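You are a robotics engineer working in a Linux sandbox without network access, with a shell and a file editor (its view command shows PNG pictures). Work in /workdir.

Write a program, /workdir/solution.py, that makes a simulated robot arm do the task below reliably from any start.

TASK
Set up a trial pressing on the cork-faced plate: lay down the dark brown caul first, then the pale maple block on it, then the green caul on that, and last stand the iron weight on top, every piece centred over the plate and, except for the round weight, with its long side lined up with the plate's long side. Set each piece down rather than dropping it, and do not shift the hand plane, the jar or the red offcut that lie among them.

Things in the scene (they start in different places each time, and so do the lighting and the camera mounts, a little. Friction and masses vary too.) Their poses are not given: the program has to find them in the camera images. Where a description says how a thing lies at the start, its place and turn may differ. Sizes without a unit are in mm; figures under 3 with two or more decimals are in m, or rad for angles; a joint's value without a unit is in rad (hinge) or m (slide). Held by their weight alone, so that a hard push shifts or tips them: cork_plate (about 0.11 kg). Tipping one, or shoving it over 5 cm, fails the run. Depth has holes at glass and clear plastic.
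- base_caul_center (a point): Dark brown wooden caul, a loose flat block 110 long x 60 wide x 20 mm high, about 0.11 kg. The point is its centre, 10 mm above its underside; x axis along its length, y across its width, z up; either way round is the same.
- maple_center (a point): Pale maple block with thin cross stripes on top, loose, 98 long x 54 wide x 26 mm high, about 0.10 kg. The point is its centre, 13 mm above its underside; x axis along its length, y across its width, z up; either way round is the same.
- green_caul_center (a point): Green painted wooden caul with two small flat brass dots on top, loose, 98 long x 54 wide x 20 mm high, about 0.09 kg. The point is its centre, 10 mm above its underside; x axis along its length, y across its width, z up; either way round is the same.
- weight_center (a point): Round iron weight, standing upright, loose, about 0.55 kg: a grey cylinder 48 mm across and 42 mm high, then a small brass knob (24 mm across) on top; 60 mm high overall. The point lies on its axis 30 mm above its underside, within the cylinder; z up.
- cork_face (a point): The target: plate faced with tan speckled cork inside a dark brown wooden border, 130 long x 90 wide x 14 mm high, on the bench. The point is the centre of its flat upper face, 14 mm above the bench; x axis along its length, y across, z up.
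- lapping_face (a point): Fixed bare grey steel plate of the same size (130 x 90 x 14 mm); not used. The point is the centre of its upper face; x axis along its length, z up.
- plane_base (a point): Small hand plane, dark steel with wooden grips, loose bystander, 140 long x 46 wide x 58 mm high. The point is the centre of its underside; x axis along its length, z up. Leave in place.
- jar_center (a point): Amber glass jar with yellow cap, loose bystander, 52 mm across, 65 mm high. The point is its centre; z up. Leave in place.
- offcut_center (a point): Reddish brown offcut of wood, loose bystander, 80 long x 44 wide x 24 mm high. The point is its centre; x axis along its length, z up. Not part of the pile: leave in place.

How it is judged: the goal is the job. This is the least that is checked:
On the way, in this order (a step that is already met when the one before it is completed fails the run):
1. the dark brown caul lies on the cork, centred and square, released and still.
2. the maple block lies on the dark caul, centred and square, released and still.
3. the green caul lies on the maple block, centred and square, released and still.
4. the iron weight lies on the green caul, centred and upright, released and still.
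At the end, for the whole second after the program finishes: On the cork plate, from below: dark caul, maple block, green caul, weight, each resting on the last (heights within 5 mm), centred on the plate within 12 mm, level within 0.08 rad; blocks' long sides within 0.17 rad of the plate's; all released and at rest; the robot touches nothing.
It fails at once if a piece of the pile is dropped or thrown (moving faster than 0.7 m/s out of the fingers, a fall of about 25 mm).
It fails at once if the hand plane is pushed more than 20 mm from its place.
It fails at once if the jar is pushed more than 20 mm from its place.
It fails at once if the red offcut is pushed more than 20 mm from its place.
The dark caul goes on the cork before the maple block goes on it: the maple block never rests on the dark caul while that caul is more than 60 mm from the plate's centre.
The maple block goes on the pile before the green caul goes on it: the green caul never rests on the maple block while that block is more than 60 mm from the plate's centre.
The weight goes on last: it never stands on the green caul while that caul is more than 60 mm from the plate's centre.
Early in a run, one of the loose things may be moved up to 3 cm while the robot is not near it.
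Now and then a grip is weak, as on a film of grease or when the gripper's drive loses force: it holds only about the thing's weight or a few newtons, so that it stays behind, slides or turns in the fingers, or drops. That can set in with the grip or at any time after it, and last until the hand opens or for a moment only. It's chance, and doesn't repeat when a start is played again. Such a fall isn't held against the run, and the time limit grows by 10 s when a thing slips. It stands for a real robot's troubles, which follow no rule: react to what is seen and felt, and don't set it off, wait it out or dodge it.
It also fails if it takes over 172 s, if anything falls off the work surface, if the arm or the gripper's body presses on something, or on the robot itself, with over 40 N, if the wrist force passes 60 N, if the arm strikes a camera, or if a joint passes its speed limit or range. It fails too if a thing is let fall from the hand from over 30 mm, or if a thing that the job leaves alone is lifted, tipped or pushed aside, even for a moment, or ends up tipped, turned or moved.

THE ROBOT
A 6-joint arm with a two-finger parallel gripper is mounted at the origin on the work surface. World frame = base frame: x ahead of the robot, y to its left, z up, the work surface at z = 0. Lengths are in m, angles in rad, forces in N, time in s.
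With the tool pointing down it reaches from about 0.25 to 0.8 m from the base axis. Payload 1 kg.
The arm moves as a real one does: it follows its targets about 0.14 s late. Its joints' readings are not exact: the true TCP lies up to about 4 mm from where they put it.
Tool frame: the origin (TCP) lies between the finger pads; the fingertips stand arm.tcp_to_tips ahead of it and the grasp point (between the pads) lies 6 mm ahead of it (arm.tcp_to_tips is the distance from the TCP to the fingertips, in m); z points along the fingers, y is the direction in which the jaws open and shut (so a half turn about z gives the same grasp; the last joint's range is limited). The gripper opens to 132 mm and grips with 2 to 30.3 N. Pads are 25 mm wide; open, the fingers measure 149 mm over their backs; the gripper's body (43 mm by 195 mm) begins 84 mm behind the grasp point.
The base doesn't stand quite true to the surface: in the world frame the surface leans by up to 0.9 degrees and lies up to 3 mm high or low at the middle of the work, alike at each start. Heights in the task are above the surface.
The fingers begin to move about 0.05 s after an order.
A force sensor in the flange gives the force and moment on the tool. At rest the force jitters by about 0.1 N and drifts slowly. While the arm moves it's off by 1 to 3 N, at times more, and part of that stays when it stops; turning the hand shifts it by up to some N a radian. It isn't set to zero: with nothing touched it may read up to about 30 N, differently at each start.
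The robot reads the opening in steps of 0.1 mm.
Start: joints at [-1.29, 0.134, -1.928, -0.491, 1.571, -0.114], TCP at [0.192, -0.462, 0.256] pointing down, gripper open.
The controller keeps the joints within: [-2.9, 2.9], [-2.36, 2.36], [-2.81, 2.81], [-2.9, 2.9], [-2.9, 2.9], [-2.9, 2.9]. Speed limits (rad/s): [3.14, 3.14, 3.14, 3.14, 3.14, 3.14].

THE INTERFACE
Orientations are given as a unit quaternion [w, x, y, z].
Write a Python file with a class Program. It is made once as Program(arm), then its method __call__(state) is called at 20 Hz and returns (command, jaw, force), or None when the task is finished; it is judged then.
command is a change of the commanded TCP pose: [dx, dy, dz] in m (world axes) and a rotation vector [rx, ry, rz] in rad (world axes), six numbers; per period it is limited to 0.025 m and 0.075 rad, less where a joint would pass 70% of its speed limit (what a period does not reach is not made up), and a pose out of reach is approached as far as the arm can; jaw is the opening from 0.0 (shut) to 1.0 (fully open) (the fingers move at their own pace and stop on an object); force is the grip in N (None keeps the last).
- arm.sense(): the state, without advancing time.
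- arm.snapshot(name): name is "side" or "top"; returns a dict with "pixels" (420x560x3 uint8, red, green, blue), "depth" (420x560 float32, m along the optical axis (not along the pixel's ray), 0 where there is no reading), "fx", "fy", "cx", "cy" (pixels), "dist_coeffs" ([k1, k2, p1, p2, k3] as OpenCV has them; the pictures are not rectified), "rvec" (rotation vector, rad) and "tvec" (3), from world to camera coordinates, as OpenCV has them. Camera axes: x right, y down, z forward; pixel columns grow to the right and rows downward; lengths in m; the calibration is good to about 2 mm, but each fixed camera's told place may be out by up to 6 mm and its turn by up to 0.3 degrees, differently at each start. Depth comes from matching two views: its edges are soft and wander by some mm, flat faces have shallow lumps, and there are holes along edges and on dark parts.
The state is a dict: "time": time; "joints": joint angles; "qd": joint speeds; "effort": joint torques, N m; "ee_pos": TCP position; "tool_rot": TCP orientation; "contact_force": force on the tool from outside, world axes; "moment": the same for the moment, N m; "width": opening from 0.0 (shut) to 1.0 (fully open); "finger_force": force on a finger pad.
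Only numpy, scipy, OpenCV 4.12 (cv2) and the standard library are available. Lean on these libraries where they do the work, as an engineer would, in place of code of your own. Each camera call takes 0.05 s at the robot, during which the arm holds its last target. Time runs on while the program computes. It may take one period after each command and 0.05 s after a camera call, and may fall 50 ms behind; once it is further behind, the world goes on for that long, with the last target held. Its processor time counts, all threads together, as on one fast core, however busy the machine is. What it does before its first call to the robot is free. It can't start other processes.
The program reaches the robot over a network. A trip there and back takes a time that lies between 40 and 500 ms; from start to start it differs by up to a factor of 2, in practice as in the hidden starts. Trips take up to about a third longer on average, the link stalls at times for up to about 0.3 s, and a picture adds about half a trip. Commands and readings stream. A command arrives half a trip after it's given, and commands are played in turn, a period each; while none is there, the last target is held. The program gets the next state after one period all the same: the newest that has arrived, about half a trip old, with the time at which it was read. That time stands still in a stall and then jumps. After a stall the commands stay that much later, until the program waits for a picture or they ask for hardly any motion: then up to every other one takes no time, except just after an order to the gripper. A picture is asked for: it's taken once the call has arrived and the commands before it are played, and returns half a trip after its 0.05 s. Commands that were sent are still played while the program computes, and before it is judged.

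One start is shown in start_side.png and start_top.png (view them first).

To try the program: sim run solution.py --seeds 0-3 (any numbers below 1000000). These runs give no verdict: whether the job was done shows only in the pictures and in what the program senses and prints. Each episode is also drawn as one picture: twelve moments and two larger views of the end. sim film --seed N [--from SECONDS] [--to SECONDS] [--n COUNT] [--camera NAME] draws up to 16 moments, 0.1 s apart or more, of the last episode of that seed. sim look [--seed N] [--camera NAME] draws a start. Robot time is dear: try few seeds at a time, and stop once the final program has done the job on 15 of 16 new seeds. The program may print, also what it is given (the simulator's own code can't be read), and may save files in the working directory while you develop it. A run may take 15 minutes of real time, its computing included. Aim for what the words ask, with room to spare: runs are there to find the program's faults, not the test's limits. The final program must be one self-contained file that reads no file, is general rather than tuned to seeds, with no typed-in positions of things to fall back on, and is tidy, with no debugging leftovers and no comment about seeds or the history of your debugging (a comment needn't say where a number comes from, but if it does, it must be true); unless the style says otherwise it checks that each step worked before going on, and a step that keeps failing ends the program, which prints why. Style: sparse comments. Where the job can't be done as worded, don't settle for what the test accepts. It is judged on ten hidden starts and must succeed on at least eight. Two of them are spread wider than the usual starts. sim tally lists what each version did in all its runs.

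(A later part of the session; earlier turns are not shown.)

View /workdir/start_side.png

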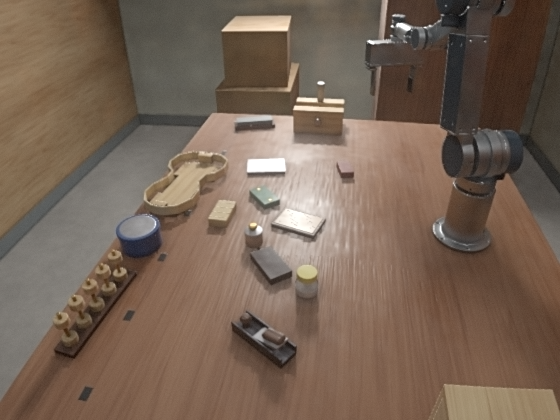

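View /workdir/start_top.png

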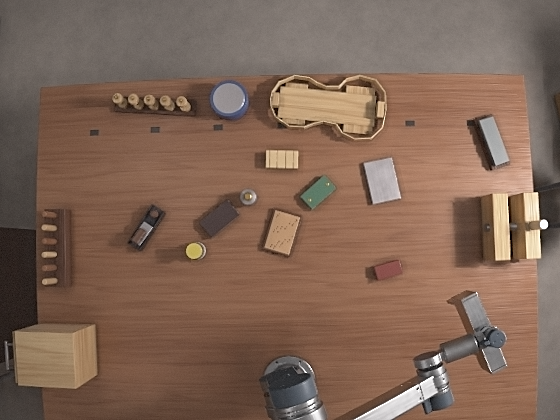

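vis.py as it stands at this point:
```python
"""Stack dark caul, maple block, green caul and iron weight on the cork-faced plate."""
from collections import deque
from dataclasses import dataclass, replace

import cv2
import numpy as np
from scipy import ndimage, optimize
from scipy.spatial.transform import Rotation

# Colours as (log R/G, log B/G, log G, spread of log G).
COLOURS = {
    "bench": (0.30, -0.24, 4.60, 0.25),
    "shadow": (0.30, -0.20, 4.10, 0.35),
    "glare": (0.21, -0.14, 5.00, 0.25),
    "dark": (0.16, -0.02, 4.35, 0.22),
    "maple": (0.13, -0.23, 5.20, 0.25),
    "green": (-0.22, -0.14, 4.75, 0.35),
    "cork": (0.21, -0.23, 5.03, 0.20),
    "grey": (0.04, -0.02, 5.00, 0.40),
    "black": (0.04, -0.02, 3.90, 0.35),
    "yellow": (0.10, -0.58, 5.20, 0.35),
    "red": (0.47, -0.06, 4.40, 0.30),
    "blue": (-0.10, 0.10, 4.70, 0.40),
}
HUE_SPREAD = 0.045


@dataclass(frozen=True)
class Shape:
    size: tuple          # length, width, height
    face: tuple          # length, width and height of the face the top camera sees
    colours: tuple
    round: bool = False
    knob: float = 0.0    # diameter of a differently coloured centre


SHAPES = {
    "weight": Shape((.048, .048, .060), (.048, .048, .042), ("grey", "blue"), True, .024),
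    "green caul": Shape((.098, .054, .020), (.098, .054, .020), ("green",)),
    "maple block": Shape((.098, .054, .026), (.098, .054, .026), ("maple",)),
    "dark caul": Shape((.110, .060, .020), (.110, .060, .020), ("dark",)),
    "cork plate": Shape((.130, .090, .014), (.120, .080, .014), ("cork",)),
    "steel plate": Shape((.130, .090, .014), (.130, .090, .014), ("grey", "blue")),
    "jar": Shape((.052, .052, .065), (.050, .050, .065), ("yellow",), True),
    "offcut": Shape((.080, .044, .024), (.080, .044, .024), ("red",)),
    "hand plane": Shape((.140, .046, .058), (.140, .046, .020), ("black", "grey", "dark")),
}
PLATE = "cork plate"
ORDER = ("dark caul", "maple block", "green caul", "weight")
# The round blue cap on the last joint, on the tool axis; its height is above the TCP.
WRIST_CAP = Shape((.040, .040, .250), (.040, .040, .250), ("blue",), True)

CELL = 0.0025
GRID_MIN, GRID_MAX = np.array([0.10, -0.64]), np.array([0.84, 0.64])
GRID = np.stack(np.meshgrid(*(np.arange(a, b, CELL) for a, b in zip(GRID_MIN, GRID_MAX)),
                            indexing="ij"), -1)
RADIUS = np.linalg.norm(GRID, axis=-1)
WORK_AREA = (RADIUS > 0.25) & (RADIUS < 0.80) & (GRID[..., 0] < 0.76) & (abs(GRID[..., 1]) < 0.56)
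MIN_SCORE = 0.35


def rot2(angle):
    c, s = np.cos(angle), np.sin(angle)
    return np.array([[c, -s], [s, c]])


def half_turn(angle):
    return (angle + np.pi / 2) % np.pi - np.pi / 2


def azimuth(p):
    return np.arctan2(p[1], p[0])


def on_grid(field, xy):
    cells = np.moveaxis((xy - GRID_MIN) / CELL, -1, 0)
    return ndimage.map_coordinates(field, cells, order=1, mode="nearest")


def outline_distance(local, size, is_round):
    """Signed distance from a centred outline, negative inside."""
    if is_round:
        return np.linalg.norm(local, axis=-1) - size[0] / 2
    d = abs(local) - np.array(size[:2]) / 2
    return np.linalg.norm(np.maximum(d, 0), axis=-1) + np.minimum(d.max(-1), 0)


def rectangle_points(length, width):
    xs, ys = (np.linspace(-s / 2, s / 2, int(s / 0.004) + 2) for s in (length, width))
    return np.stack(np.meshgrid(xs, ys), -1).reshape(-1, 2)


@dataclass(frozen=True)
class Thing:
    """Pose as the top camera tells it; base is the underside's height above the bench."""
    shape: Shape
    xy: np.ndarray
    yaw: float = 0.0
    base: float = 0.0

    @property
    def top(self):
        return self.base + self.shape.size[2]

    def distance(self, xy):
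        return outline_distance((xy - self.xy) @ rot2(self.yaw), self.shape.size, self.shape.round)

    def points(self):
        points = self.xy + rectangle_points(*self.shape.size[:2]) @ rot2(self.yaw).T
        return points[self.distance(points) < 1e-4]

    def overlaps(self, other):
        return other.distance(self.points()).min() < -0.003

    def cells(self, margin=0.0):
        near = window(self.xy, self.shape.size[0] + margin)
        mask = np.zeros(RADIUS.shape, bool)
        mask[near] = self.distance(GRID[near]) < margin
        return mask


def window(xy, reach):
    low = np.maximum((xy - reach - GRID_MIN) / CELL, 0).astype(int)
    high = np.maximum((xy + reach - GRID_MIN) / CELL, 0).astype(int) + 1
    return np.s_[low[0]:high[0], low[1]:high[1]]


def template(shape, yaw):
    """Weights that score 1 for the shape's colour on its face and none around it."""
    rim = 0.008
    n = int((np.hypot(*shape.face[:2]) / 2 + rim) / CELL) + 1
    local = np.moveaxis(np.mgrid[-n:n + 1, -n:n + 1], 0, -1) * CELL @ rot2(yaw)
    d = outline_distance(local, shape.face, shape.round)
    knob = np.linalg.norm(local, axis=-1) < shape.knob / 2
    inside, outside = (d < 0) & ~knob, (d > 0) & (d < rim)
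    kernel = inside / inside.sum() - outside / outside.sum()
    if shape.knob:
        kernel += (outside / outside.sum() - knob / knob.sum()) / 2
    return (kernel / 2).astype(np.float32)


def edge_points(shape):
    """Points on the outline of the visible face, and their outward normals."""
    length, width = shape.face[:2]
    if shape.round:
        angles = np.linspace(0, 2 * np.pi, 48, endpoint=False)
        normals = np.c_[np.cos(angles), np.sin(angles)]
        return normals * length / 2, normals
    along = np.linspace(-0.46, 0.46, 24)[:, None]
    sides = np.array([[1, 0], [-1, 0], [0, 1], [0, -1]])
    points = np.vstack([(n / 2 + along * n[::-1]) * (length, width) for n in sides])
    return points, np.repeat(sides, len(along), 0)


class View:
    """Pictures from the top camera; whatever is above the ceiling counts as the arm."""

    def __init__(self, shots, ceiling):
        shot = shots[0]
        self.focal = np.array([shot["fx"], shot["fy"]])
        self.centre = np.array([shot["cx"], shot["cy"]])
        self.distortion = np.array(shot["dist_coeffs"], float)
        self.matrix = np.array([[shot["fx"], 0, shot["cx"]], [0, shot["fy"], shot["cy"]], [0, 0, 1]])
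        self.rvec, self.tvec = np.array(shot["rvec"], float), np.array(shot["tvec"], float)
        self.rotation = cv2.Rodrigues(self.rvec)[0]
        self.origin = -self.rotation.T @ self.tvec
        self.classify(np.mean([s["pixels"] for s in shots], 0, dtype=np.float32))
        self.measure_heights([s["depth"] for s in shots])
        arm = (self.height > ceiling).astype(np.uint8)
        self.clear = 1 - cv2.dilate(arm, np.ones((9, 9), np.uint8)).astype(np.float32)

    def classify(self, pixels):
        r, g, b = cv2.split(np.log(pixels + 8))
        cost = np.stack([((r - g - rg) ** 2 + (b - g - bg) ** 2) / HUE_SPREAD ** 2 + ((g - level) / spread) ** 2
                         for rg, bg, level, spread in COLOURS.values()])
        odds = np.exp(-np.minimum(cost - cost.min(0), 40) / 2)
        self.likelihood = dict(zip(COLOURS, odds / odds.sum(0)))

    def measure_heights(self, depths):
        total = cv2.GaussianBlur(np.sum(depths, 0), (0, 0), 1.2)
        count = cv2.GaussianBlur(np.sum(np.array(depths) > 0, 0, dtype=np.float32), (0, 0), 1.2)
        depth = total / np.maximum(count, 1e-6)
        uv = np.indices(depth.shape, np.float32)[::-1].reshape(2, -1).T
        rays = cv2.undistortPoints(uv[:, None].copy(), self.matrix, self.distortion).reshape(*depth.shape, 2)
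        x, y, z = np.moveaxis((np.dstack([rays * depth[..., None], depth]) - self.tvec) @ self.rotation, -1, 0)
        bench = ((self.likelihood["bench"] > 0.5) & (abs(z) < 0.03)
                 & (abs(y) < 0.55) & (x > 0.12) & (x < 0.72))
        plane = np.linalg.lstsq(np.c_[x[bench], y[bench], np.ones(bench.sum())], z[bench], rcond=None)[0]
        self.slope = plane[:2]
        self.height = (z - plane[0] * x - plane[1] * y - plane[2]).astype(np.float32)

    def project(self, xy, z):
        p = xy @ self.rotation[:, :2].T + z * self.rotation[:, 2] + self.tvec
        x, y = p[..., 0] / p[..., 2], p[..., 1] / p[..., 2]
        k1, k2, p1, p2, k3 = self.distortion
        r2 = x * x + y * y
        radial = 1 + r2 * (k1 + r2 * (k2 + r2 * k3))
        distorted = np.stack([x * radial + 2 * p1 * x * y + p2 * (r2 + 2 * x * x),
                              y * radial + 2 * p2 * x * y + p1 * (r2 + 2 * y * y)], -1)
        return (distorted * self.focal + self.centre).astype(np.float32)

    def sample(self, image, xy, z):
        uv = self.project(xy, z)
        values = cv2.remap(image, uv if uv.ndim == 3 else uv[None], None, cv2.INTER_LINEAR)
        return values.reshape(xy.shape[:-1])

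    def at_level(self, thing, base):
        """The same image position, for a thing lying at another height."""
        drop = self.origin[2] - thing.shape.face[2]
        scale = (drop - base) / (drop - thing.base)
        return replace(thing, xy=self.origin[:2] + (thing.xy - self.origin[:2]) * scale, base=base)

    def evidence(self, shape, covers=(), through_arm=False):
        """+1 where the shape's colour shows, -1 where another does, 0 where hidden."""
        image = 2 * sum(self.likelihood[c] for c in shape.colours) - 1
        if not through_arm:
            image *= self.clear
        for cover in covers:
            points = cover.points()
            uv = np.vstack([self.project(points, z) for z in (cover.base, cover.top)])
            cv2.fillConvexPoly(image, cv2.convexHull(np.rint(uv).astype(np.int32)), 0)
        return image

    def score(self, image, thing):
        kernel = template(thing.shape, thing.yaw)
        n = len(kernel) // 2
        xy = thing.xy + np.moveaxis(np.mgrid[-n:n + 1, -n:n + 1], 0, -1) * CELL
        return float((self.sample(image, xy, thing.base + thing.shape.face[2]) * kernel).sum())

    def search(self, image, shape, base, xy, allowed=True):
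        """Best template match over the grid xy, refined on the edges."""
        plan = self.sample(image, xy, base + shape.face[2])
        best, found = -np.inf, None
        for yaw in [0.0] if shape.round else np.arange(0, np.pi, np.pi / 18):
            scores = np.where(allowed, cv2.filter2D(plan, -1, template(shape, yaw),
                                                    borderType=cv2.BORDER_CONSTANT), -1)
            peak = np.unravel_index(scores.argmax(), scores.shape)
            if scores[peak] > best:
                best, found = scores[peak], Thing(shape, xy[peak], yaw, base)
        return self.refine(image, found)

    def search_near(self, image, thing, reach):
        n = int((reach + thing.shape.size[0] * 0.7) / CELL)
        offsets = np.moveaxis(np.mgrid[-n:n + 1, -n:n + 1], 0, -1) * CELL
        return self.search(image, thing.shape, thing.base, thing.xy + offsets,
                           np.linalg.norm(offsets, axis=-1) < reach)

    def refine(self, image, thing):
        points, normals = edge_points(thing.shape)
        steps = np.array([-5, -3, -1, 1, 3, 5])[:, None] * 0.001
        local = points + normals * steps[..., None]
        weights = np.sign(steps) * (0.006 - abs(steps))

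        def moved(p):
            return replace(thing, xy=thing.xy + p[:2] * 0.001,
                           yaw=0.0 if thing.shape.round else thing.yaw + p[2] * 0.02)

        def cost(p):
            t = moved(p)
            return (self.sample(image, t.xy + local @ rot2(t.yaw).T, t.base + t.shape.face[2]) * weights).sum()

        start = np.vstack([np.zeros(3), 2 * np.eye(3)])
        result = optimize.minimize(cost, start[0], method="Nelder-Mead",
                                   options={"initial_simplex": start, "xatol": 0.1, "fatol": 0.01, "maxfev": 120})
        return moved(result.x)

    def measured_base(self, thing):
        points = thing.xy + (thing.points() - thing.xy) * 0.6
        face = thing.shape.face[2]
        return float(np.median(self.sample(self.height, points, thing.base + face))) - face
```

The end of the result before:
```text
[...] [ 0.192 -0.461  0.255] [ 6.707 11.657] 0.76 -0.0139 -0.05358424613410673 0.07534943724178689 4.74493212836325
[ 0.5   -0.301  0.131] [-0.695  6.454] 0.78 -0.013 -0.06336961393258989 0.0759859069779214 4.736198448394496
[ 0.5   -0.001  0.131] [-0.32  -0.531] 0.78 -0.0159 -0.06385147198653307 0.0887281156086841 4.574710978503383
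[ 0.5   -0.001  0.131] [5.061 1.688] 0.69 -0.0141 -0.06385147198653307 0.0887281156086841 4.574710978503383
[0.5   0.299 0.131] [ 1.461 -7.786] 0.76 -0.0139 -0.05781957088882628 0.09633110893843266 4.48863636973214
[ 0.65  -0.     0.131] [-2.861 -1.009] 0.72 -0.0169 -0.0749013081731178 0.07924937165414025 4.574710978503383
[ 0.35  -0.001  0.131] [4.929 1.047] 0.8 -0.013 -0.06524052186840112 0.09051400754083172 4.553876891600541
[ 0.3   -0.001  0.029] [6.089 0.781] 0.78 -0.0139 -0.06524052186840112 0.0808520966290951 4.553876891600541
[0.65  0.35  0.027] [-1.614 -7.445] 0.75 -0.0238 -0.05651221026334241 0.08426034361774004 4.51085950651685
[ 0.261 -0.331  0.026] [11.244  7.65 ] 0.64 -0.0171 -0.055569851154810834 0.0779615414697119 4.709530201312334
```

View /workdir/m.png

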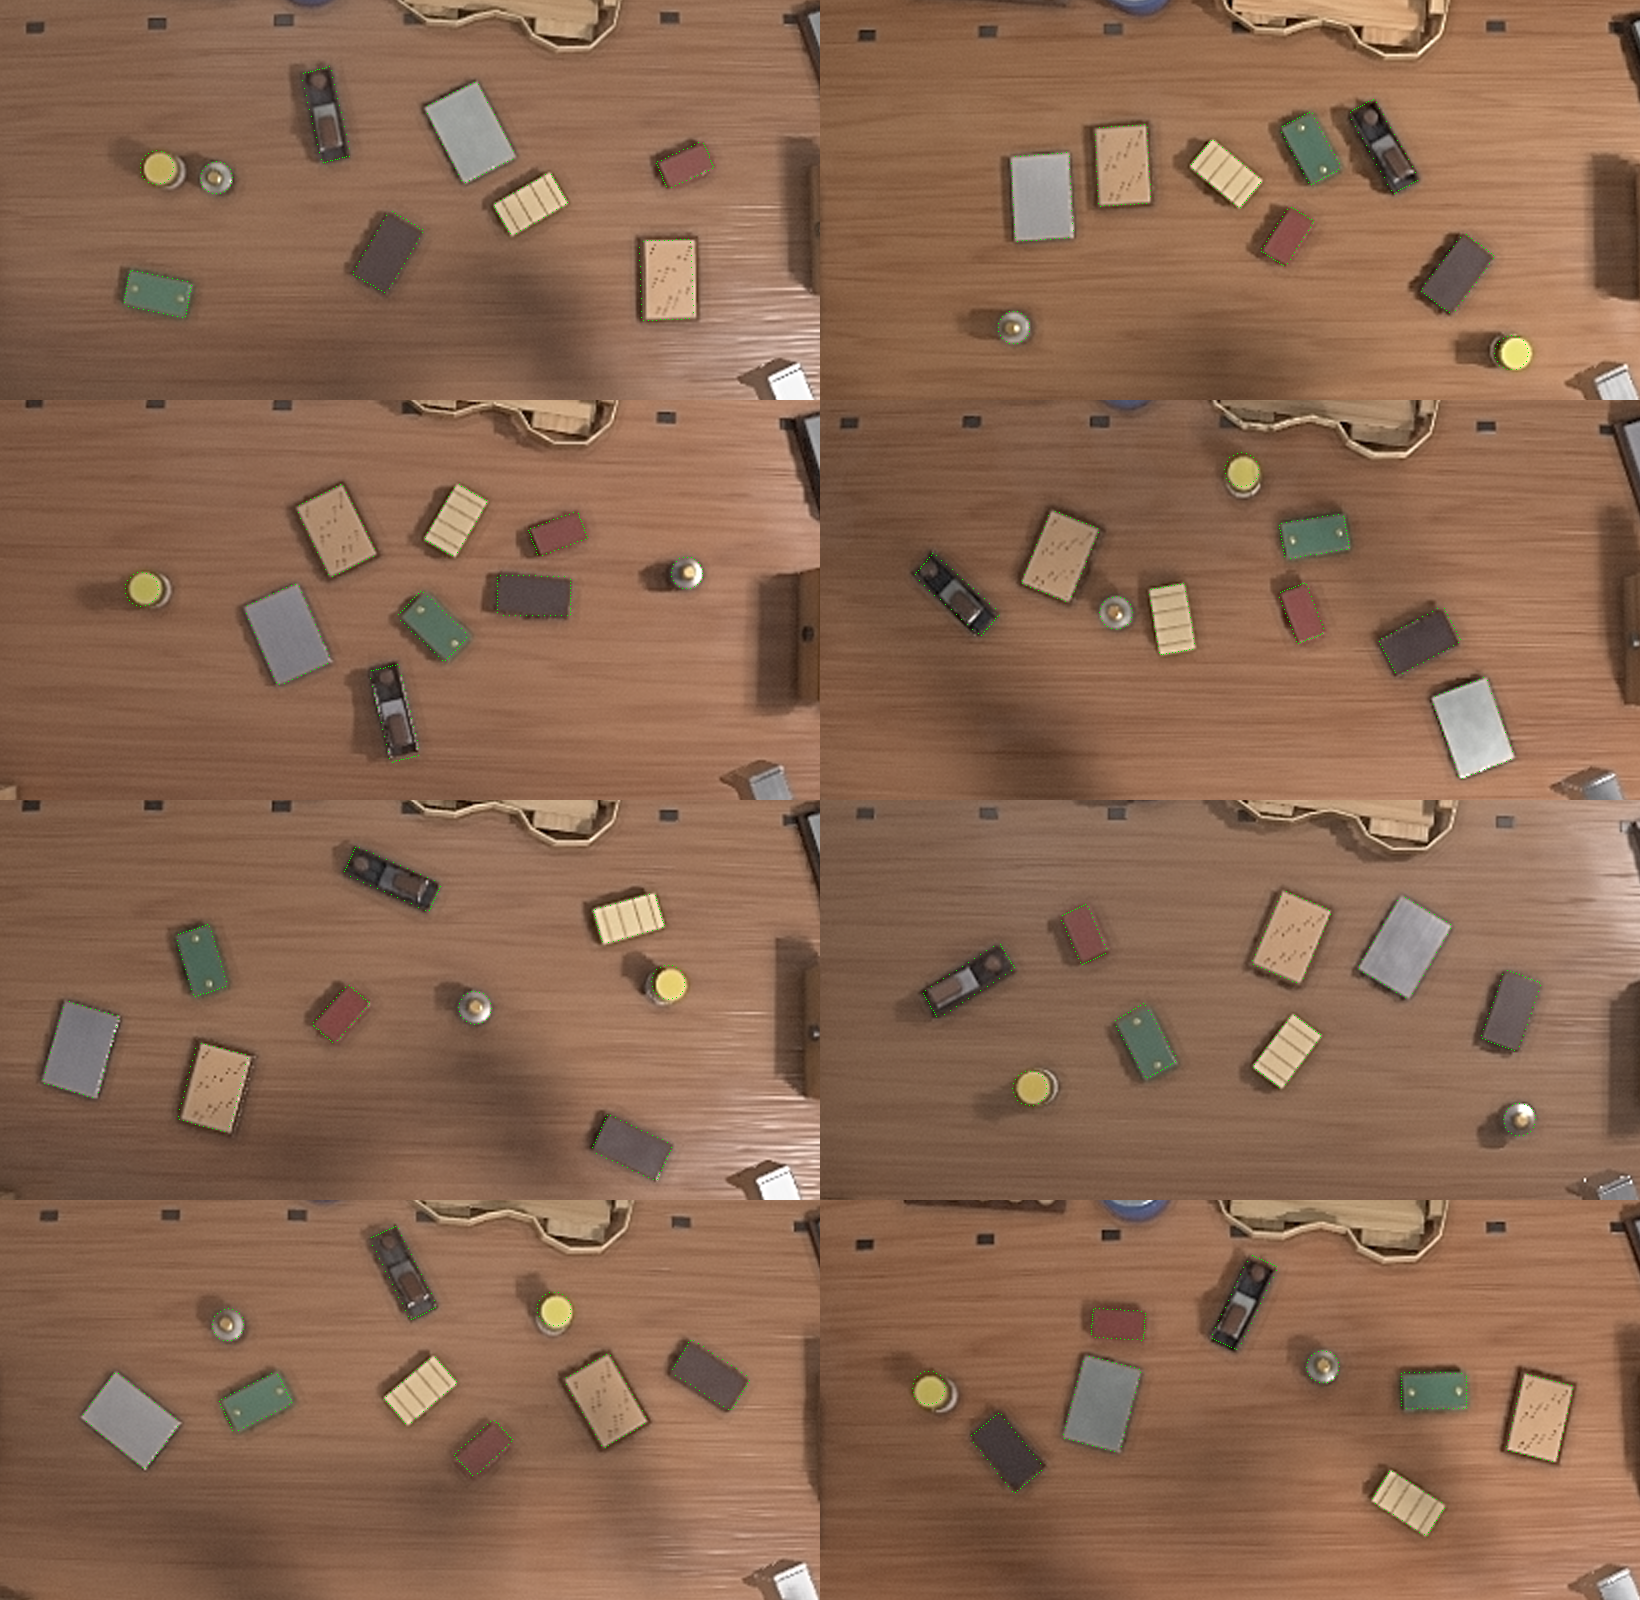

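```bash
cd /workdir; cat > t2.py <<'E'
import pickle,glob,time
from vis import *
F=sorted(glob.glob('data/p_*'));T=[]
def tile(v,px,e,t,R=.075):
    g=t.xy+np.moveaxis(np.mgrid[-120:120,-120:120],0,-1)*-R/120;z=t.base+t.shape.face[2]
    a=cv2.remap(px[...,::-1].copy(),v.project(g,z),None,cv2.INTER_CUBIC);b=cv2.cvtColor(((v.sample(e,g,z)+1)*127).astype(np.uint8),cv2.COLOR_GRAY2BGR)
    for p in edge_points(t.shape)[0]@rot2(t.yaw).T:
        u=tuple((120-p[::-1]/R*120).round().astype(int));cv2.circle(a,u,1,(0,255,0),-1);cv2.circle(b,u,1,(0,0,255),-1)
    return np.vstack([a,b])
for i,n in [(29,'cork plate'),(20,'cork plate'),(9,'cork plate'),(25,'jar'),(9,'jar'),(20,'weight'),(11,'weight'),(26,'maple block')]:
    sh=[s for k,s in pickle.load(open(F[i],'rb'))['shots'] if k=='top'][:2]
    v=View(sh,.2);s=SHAPES[n];e=v.evidence(s);t=v.search(e,s,0,GRID,WORK_AREA);T.append(tile(v,sh[0]['pixels'],e,t,.04 if s.round else .08))
    uv=v.project(t.xy,s.face[2]).round().astype(int);l=np.log(np.median(sh[0]['pixels'][uv[1]-5:uv[1]+6,uv[0]-5:uv[0]+6].reshape(-1,3),0)+8);print(n,v.score(e,t),l[0]-l[1],l[2]-l[1],l[1])
log,shots=pickle.load(open(sorted(glob.glob('data/q_*'))[-1],'rb'))
for st,top,side in shots[:6]+shots[8:]:
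    v=View([top],.2);e=v.evidence(WRIST_CAP,through_arm=True);p=st['ee_pos']
    t=v.search_near(e,Thing(WRIST_CAP,p[:2],0,p[2]),.04);T.append(tile(v,top['pixels'],e,t,.045))
cv2.imwrite('m.png',np.vstack([np.hstack(T[:8]),np.hstack(T[8:])]))
ims=[pickle.load(open(F[25],'rb'))['shots'][0][1]['pixels'][...,::-1]];cv2.imwrite('m2.png',ims[0])
E
python3 t2.py
```

View /workdir/m.png

```text
cork plate 0.3161126375198364 0.19349485739208028 -0.20504980787151084 5.181783550292085
cork plate 0.5234366655349731 0.21414798840563254 -0.22501096548900534 4.897839799950911
cork plate 0.5678626298904419 0.20504980787151084 -0.23180161405732402 4.976733742420574
jar 0.19371087849140167 0.3285040669720365 -0.28030196515415806 4.499809670330265
jar 0.6069252490997314 0.08745930532858548 -0.5529178392512959 5.225746673713202
weight 0.3645485043525696 0.13453089295760545 -0.13696585507315806 4.8283137373023015
weight 0.4142393171787262 0.1344779142285537 -0.1378697942231204 4.882801922586371
maple block 0.48342061042785645 0.14126006999618124 -0.2231435513142097 4.976733742420574
```

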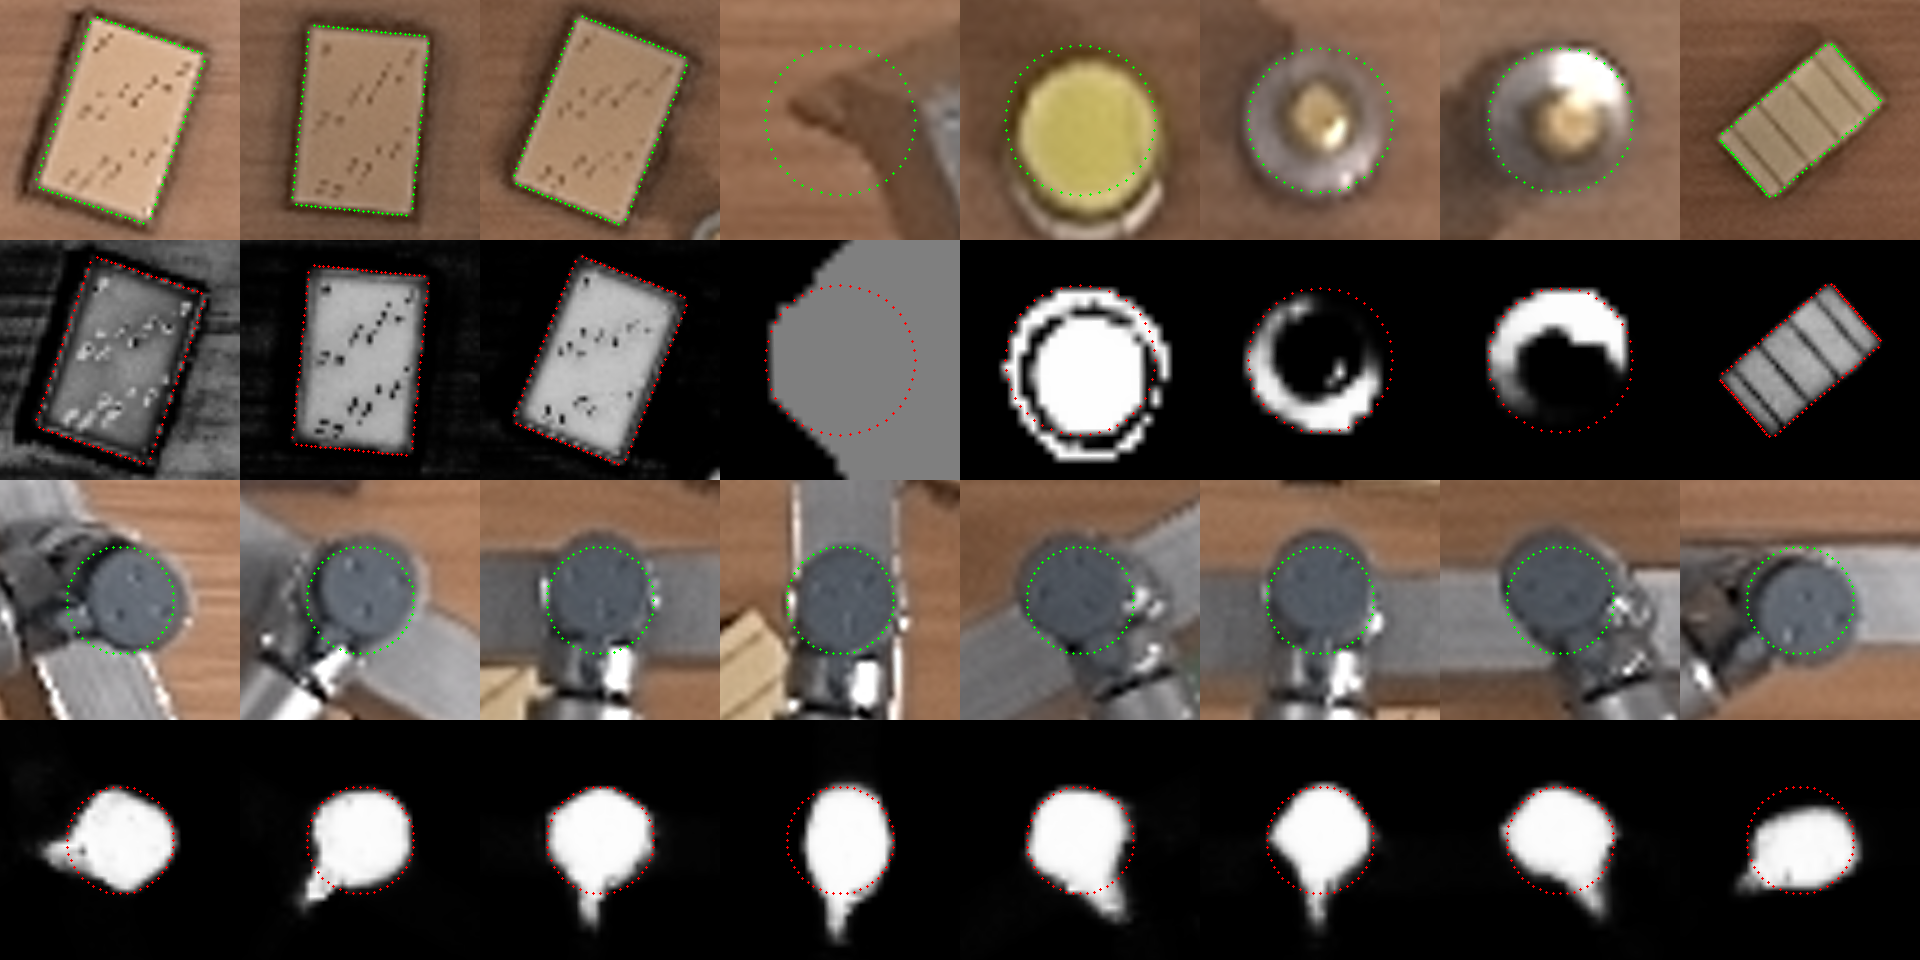

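```bash
cd /workdir; python3 - <<'E'
s=open('vis.py').read()
a=s.index('@dataclass(frozen=True)\nclass Shape');b=s.index('CELL =')
s=s[:a]+'''@dataclass(frozen=True)
class Shape:
    size: tuple          # length, width, height
    face: tuple          # length, width and height of the face the top camera sees
    colours: dict        # how much each colour speaks for that face
    round: bool = False
    pale: bool = False   # lighter than whatever borders it
    knob: float = 0.0    # diameter of a differently coloured centre


SHAPES = {
    "green caul": Shape((.098, .054, .020), (.098, .054, .020), {"green": 1}),
    "maple block": Shape((.098, .054, .026), (.098, .054, .026), {"maple": 1, "cork": .4}, pale=True),
    "dark caul": Shape((.110, .060, .020), (.110, .060, .020), {"dark": 1}),
    "jar": Shape((.052, .052, .065), (.047, .047, .065), {"yellow": 1}, round=True, pale=True),
    "offcut": Shape((.080, .044, .024), (.080, .044, .024), {"red": 1}),
    "steel plate": Shape((.130, .090, .014), (.130, .090, .014), {"grey": 1, "blue": 1}),
    "cork plate": Shape((.130, .090, .014), (.119, .079, .014), {"cork": 1, "maple": .8, "glare": .6}, pale=True),
    "hand plane": Shape((.140, .046, .058), (.140, .046, .020), {"black": 1, "grey": 1, "dark": 1}),
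    "weight": Shape((.048, .048, .060), (.048, .048, .042), {"grey": 1, "blue": 1, "dark": .8, "glare": .6},
                    round=True, knob=.024),
}
PLATE = "cork plate"
ORDER = ("dark caul", "maple block", "green caul", "weight")
# The round blue cap on the last joint, on the tool axis; its height is above the TCP.
WRIST_CAP = Shape((.044, .044, .235), (.044, .044, .235), {"blue": 1}, round=True)

'''+s[b:]
s=s.replace('''        r, g, b = cv2.split(np.log(pixels + 8))
''','''        r, g, b = cv2.split(np.log(pixels + 8))
        self.channels = (g, 2 * (r - g), 2 * (b - g))
''')
a=s.index('    def evidence');b=s.index('    def score')
s=s[:a]+'''    def unhidden(self, things):
        mask = self.clear.copy()
        for thing in things:
            uv = np.vstack([self.project(thing.points(), z) for z in (thing.base, thing.top)])
            cv2.fillConvexPoly(mask, cv2.convexHull(np.rint(uv).astype(np.int32)), 0)
        return mask

    def evidence(self, shape):
        """Per pixel, from +1 where the shape's colour shows to -1 where another does."""
        return 2 * sum(w * self.likelihood[c] for c, w in shape.colours.items()) - 1

'''+s[b:]
s=s.replace('''over the grid xy, refined on the edges."""''','''over the grid xy."""''').replace("return self.refine(image, found)","return found")
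a=s.index('    def refine');b=s.index('    def measured_base')
s=s[:a]+'''    def refine(self, thing, visible=None):
        """Fit the outline to the edges in the picture."""
        shape = thing.shape
        points, normals = edge_points(shape)
        local = np.stack([points - normals * 0.002, points + normals * 0.002])
        z = thing.base + shape.face[2]
        weights = 1.0
        if visible is not None:
            weights = self.sample(visible, thing.xy + local @ rot2(thing.yaw).T, z).min(0)

        def moved(p):
            return replace(thing, xy=thing.xy + p[:2] * 0.001, yaw=thing.yaw + p[2] * 0.02 * (not shape.round))

        def cost(p):
            t = moved(p)
            uv = self.project(t.xy + local @ rot2(t.yaw).T, z)
            steps = [np.subtract(*cv2.remap(c, uv, None, cv2.INTER_LINEAR)) for c in self.channels]
            contrast = steps[0] if shape.pale else np.linalg.norm(steps, axis=0)
            return 2e-4 * (p @ p) - np.mean(np.tanh(contrast / 0.4) * weights)

        simplex = np.vstack([np.zeros(3), 2 * np.eye(3)])
        options = {"initial_simplex": simplex, "xatol": 0.1, "fatol": 1e-3, "maxfev": 120}
        return moved(optimize.minimize(cost, simplex[0], method="Nelder-Mead", options=options).x)

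'''+s[b:]
open('vis.py','w').write(s)
E
cat > t1.py <<'E'
import pickle,glob,time
from vis import *
np.set_printoptions(precision=3,suppress=True,linewidth=170)
cv2.setNumThreads(1)
def tile(v,px,t,R):
    g=t.xy+np.moveaxis(np.mgrid[-96:96,-96:96],0,-1)*-R/96;z=t.base+t.shape.face[2]
    a=cv2.remap(px[...,::-1].copy(),v.project(g,z),None,cv2.INTER_CUBIC)
    for p in edge_points(t.shape)[0][::2]@rot2(t.yaw).T:
        u=tuple((96-p[::-1]/R*96).round().astype(int));cv2.circle(a,u,1,(0,255,0),-1)
    return a
S={n:[] for n in SHAPES};T={n:[] for n in SHAPES}
for f in sorted(glob.glob('data/p_*')):
    sh=[s for n,s in pickle.load(open(f,'rb'))['shots'] if n=='top'][:2]
    v=View(sh,.2);found=[]
    for n,s in SHAPES.items():
        e=np.where(v.unhidden(found)>0,v.evidence(s),-1);t0=v.search(e,s,0,GRID,WORK_AREA);t=v.refine(t0)
        t_=v.search(e,s,0,GRID,WORK_AREA&(np.linalg.norm(GRID-t.xy,axis=-1)>.07))
        found.append(t);S[n].append([v.score(e,t),v.score(e,t_),v.measured_base(t),np.linalg.norm(t.xy-t0.xy)*1000])
        T[n].append(tile(v,sh[0]['pixels'],t,.04 if s.round else .08))
for n in S: a=np.array(S[n]);print(n,'min',a.min(0),'mean',a.mean(0),'max',a.max(0),a[:,0].argmin())
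rows=[np.hstack([T[n][i] for i in np.argsort(-np.array(S[n])[:,3])[:10]]) for n in ORDER+(PLATE,'jar')]
log,shots=pickle.load(open(sorted(glob.glob('data/q_*'))[-1],'rb'));C=[]
for st,top,side in shots:
    v=View([top],.2);e=v.evidence(WRIST_CAP);p=st['ee_pos']
    t=v.refine(v.search_near(e,Thing(WRIST_CAP,p[:2],0,p[2]),.04));C.append(tile(v,top['pixels'],t,.04))
    print(p,(t.xy-p[:2])*1000,round(v.score(e,t),2),round(v.measured_base(t)-p[2],4))
cv2.imwrite('m.png',np.vstack(rows+[np.hstack(C)]))
E
OMP_NUM_THREADS=1 OPENBLAS_NUM_THREADS=1 python3 t1.py
```

View /workdir/m.png

View /workdir/m2.png

```text
green caul min [ 0.701  0.037 -0.007  0.155] mean [ 0.81   0.062 -0.001  1.476] max [0.885 0.088 0.003 3.586] 27
maple block min [ 0.598  0.152 -0.006  0.033] mean [ 0.753  0.203 -0.001  0.902] max [0.824 0.247 0.006 1.6  ] 26
dark caul min [ 0.631  0.164 -0.004  0.289] mean [ 0.796  0.253 -0.001  1.996] max [0.858 0.345 0.006 3.959] 17
jar min [ 0.176  0.046 -0.009  2.392] mean [ 0.409  0.114 -0.003  6.043] max [0.529 0.185 0.004 8.513] 25
offcut min [ 0.642  0.001 -0.005  0.272] mean [ 0.772  0.011 -0.001  2.613] max [0.866 0.04  0.004 5.554] 14
steel plate min [ 0.878  0.216 -0.004  0.259] mean [ 0.909  0.231 -0.     1.065] max [0.93  0.245 0.003 1.93 ] 10
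cork plate min [ 0.648  0.166 -0.005  0.188] mean [ 0.753  0.249 -0.001  0.936] max [0.791 0.355 0.003 1.701] 29
hand plane min [0.485 0.185 0.002 0.488] mean [0.632 0.243 0.007 2.608] max [0.75  0.312 0.015 5.91 ] 17
weight min [ 0.49   0.002 -0.     0.393] mean [0.635 0.068 0.004 1.345] max [0.721 0.115 0.01  3.439] 11
[ 0.192 -0.461  0.255] [5.571 1.532] 0.61 -0.001
[ 0.5   -0.301  0.131] [2.349 5.425] 0.66 0.0021
[ 0.5   -0.001  0.131] [3.826 1.526] 0.66 -0.0018
[ 0.5   -0.001  0.131] [ 5.109 -0.573] 0.65 0.0005
[0.5   0.299 0.131] [ 7.828 -2.826] 0.59 0.0008
[ 0.65  -0.     0.131] [ 1.065 -3.714] 0.63 -0.0022
[ 0.35  -0.001  0.131] [ 6.03  -0.683] 0.69 0.0016
[ 0.3   -0.001  0.029] [5.479 1.211] 0.68 0.0007
[0.65  0.35  0.027] [ 7.718 -2.457] 0.6 -0.0107
[ 0.261 -0.331  0.026] [4.553 3.801] 0.6 -0.0024
```

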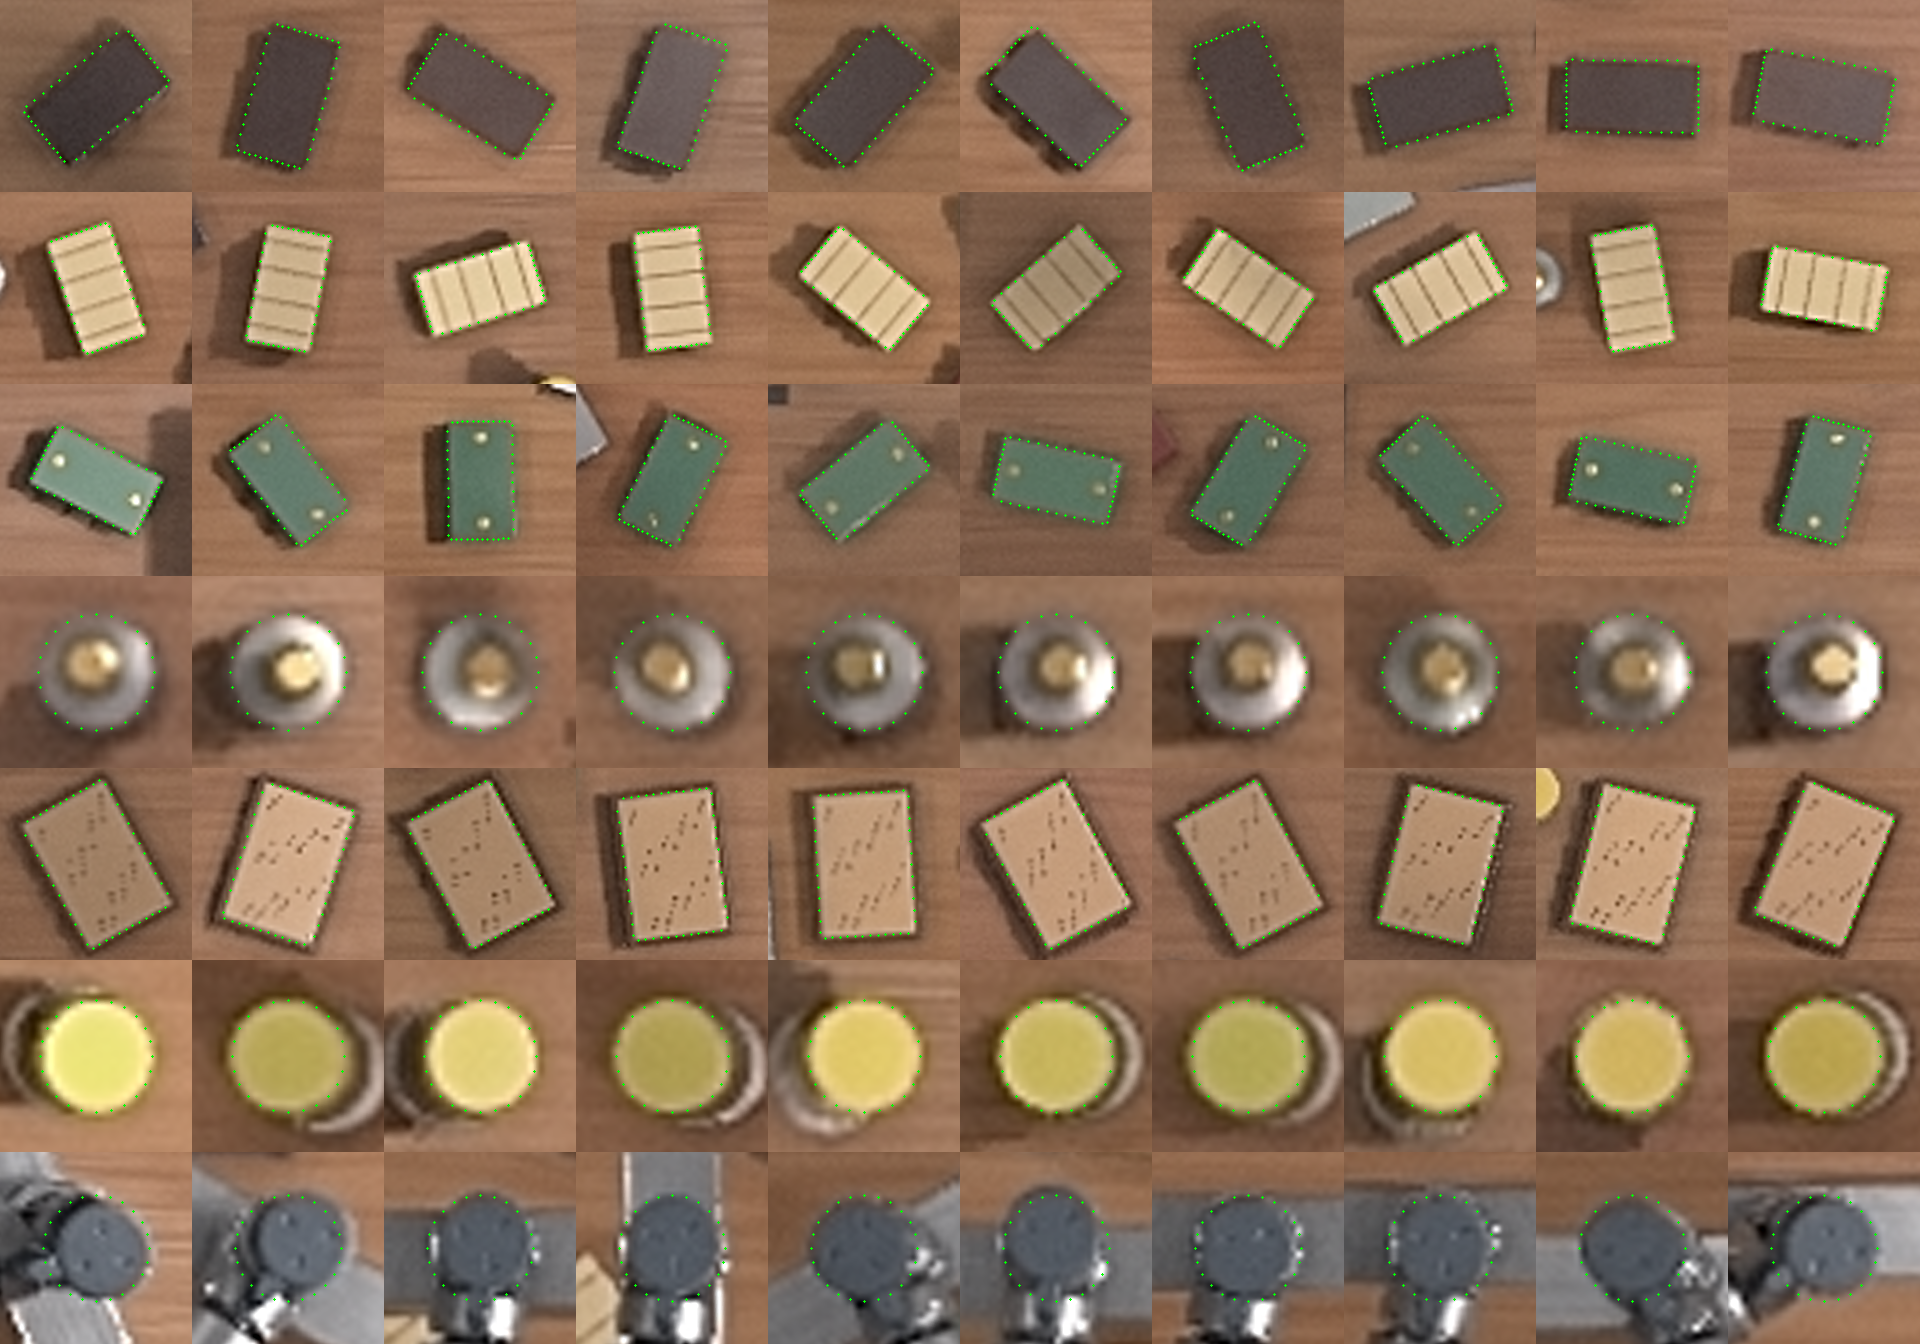

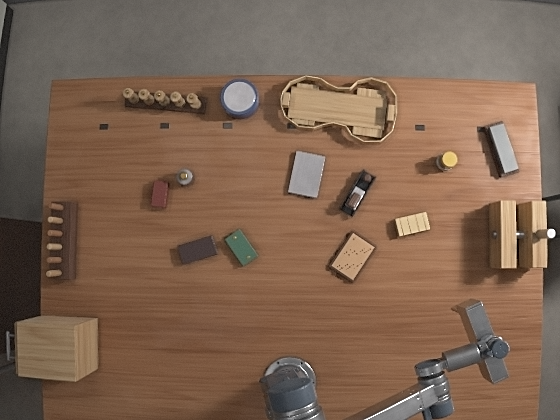

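```bash
cd /workdir; python3 - <<'E'
s=open('vis.py').read()
s=s.replace("pale: bool = False   # lighter than whatever borders it","tone: int = 0        # +1 if lighter than what borders it, -1 if darker").replace("pale=True","tone=1")
s=s.replace("steps[0] if shape.pale else","shape.tone * steps[0] if shape.tone else")
s=s.replace('(.044, .044, .235), (.044, .044, .235), {"blue": 1}, round=True','(.040, .040, .235), (.040, .040, .235), {"blue": 1}, round=True, tone=-1')
s=s.replace("(RADIUS < 0.80)","(RADIUS < 0.90)").replace("-0.58, 5.20, 0.35","-0.58, 5.20, 0.20")
open('vis.py','w').write(s)
E
cat > t3.py <<'E'
import pickle,glob,time
from vis import *
np.set_printoptions(precision=1,suppress=True,linewidth=200)
def tile(v,px,t,R,n=190):
    g=t.xy+np.moveaxis(np.mgrid[-n:n,-n:n],0,-1)*-R/n;z=t.base+t.shape.face[2]
    a=cv2.remap(px[...,::-1].copy(),v.project(g,z),None,cv2.INTER_CUBIC)
    for p in edge_points(t.shape)[0][::2]@rot2(t.yaw).T:
        u=tuple((n-p[::-1]/R*n).round().astype(int));cv2.circle(a,u,1,(0,255,0),-1)
    return a
log,shots=pickle.load(open(sorted(glob.glob('data/q_*'))[-1],'rb'));C=[]
for st,top,side in shots:
    v=View([top],.2);p=st['ee_pos'];w,x,y,z=st['tool_rot'];yaw=2*np.arctan2(y,x)
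    t=v.refine(v.search_near(v.evidence(WRIST_CAP),Thing(WRIST_CAP,p[:2],0,p[2]),.04));o=[(t.xy-p[:2])*1000]
    for H in (.15,.16,.17):
        B=Shape((.195,.043,H),(.195,.043,H),{})
        b=v.refine(Thing(B,t.xy,yaw+np.pi/2,p[2]));o+=[(b.xy-p[:2])*1000,round((v.measured_base(replace(b,xy=b.xy+rot2(b.yaw)@[.06,0],shape=Shape((.04,.03,H),(.04,.03,H),{})))-p[2])*1000,1)]
        if H==.16:C.append(tile(v,top['pixels'],b,.115))
    print((p*100).round(),*o)
cv2.imwrite('m.png',np.vstack([np.hstack(C[:5]),np.hstack(C[5:])]))
E
python3 t3.py
```

View /workdir/m.png

```text
[ 19. -46.  25.] [6. 2.] [9.5 1.1] 8.6 [4.5 2.1] -1.6 [6.7 4.7] -11.7
[ 50. -30.  13.] [5.5 1.4] [ 6.7 -0.7] 9.8 [ 4.9 -0.9] 0.4 [5.1 1.4] -9.9
[50. -0. 13.] [-0.3 -0.2] [4.5 0.6] 7.9 [4.  1.3] -2.1 [ 3.  -1.6] -12.2
[50. -0. 13.] [ 8.6 -0.4] [ 7.9 -1.6] 69.1 [ 6.7 -1.4] 59.2 [ 6.1 -1.3] 49.2
[50. 30. 13.] [7.3 0.1] [11.1 -1.2] 5.8 [ 7.3 -1.3] -5.0 [5.9 1.7] -15.8
[65. -0. 13.] [ 6.4 -0.4] [7.8 2. ] 5.4 [ 5.8 -3.7] -3.8 [ 4.1 -2. ] -14.2
[35. -0. 13.] [5.1 4.5] [5.6 3.9] 6.0 [5.7 4.6] -3.9 [4.  5.3] -14.0
[30. -0.  3.] [5.2 2.5] [4.8 4.3] 5.7 [5.1 4.9] -4.2 [5.5 1.9] -14.2
[65. 35.  3.] [ 1.2 -5.6] [ 9.8 -1.2] 8.8 [ 7.9 -1.8] -1.1 [ 6.  -4.3] -11.1
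[ 26. -33.   3.] [5.9 3.4] [3. 6.] 9.1 [4.1 0.3] 1.5 [5.1 2.7] -8.8
```

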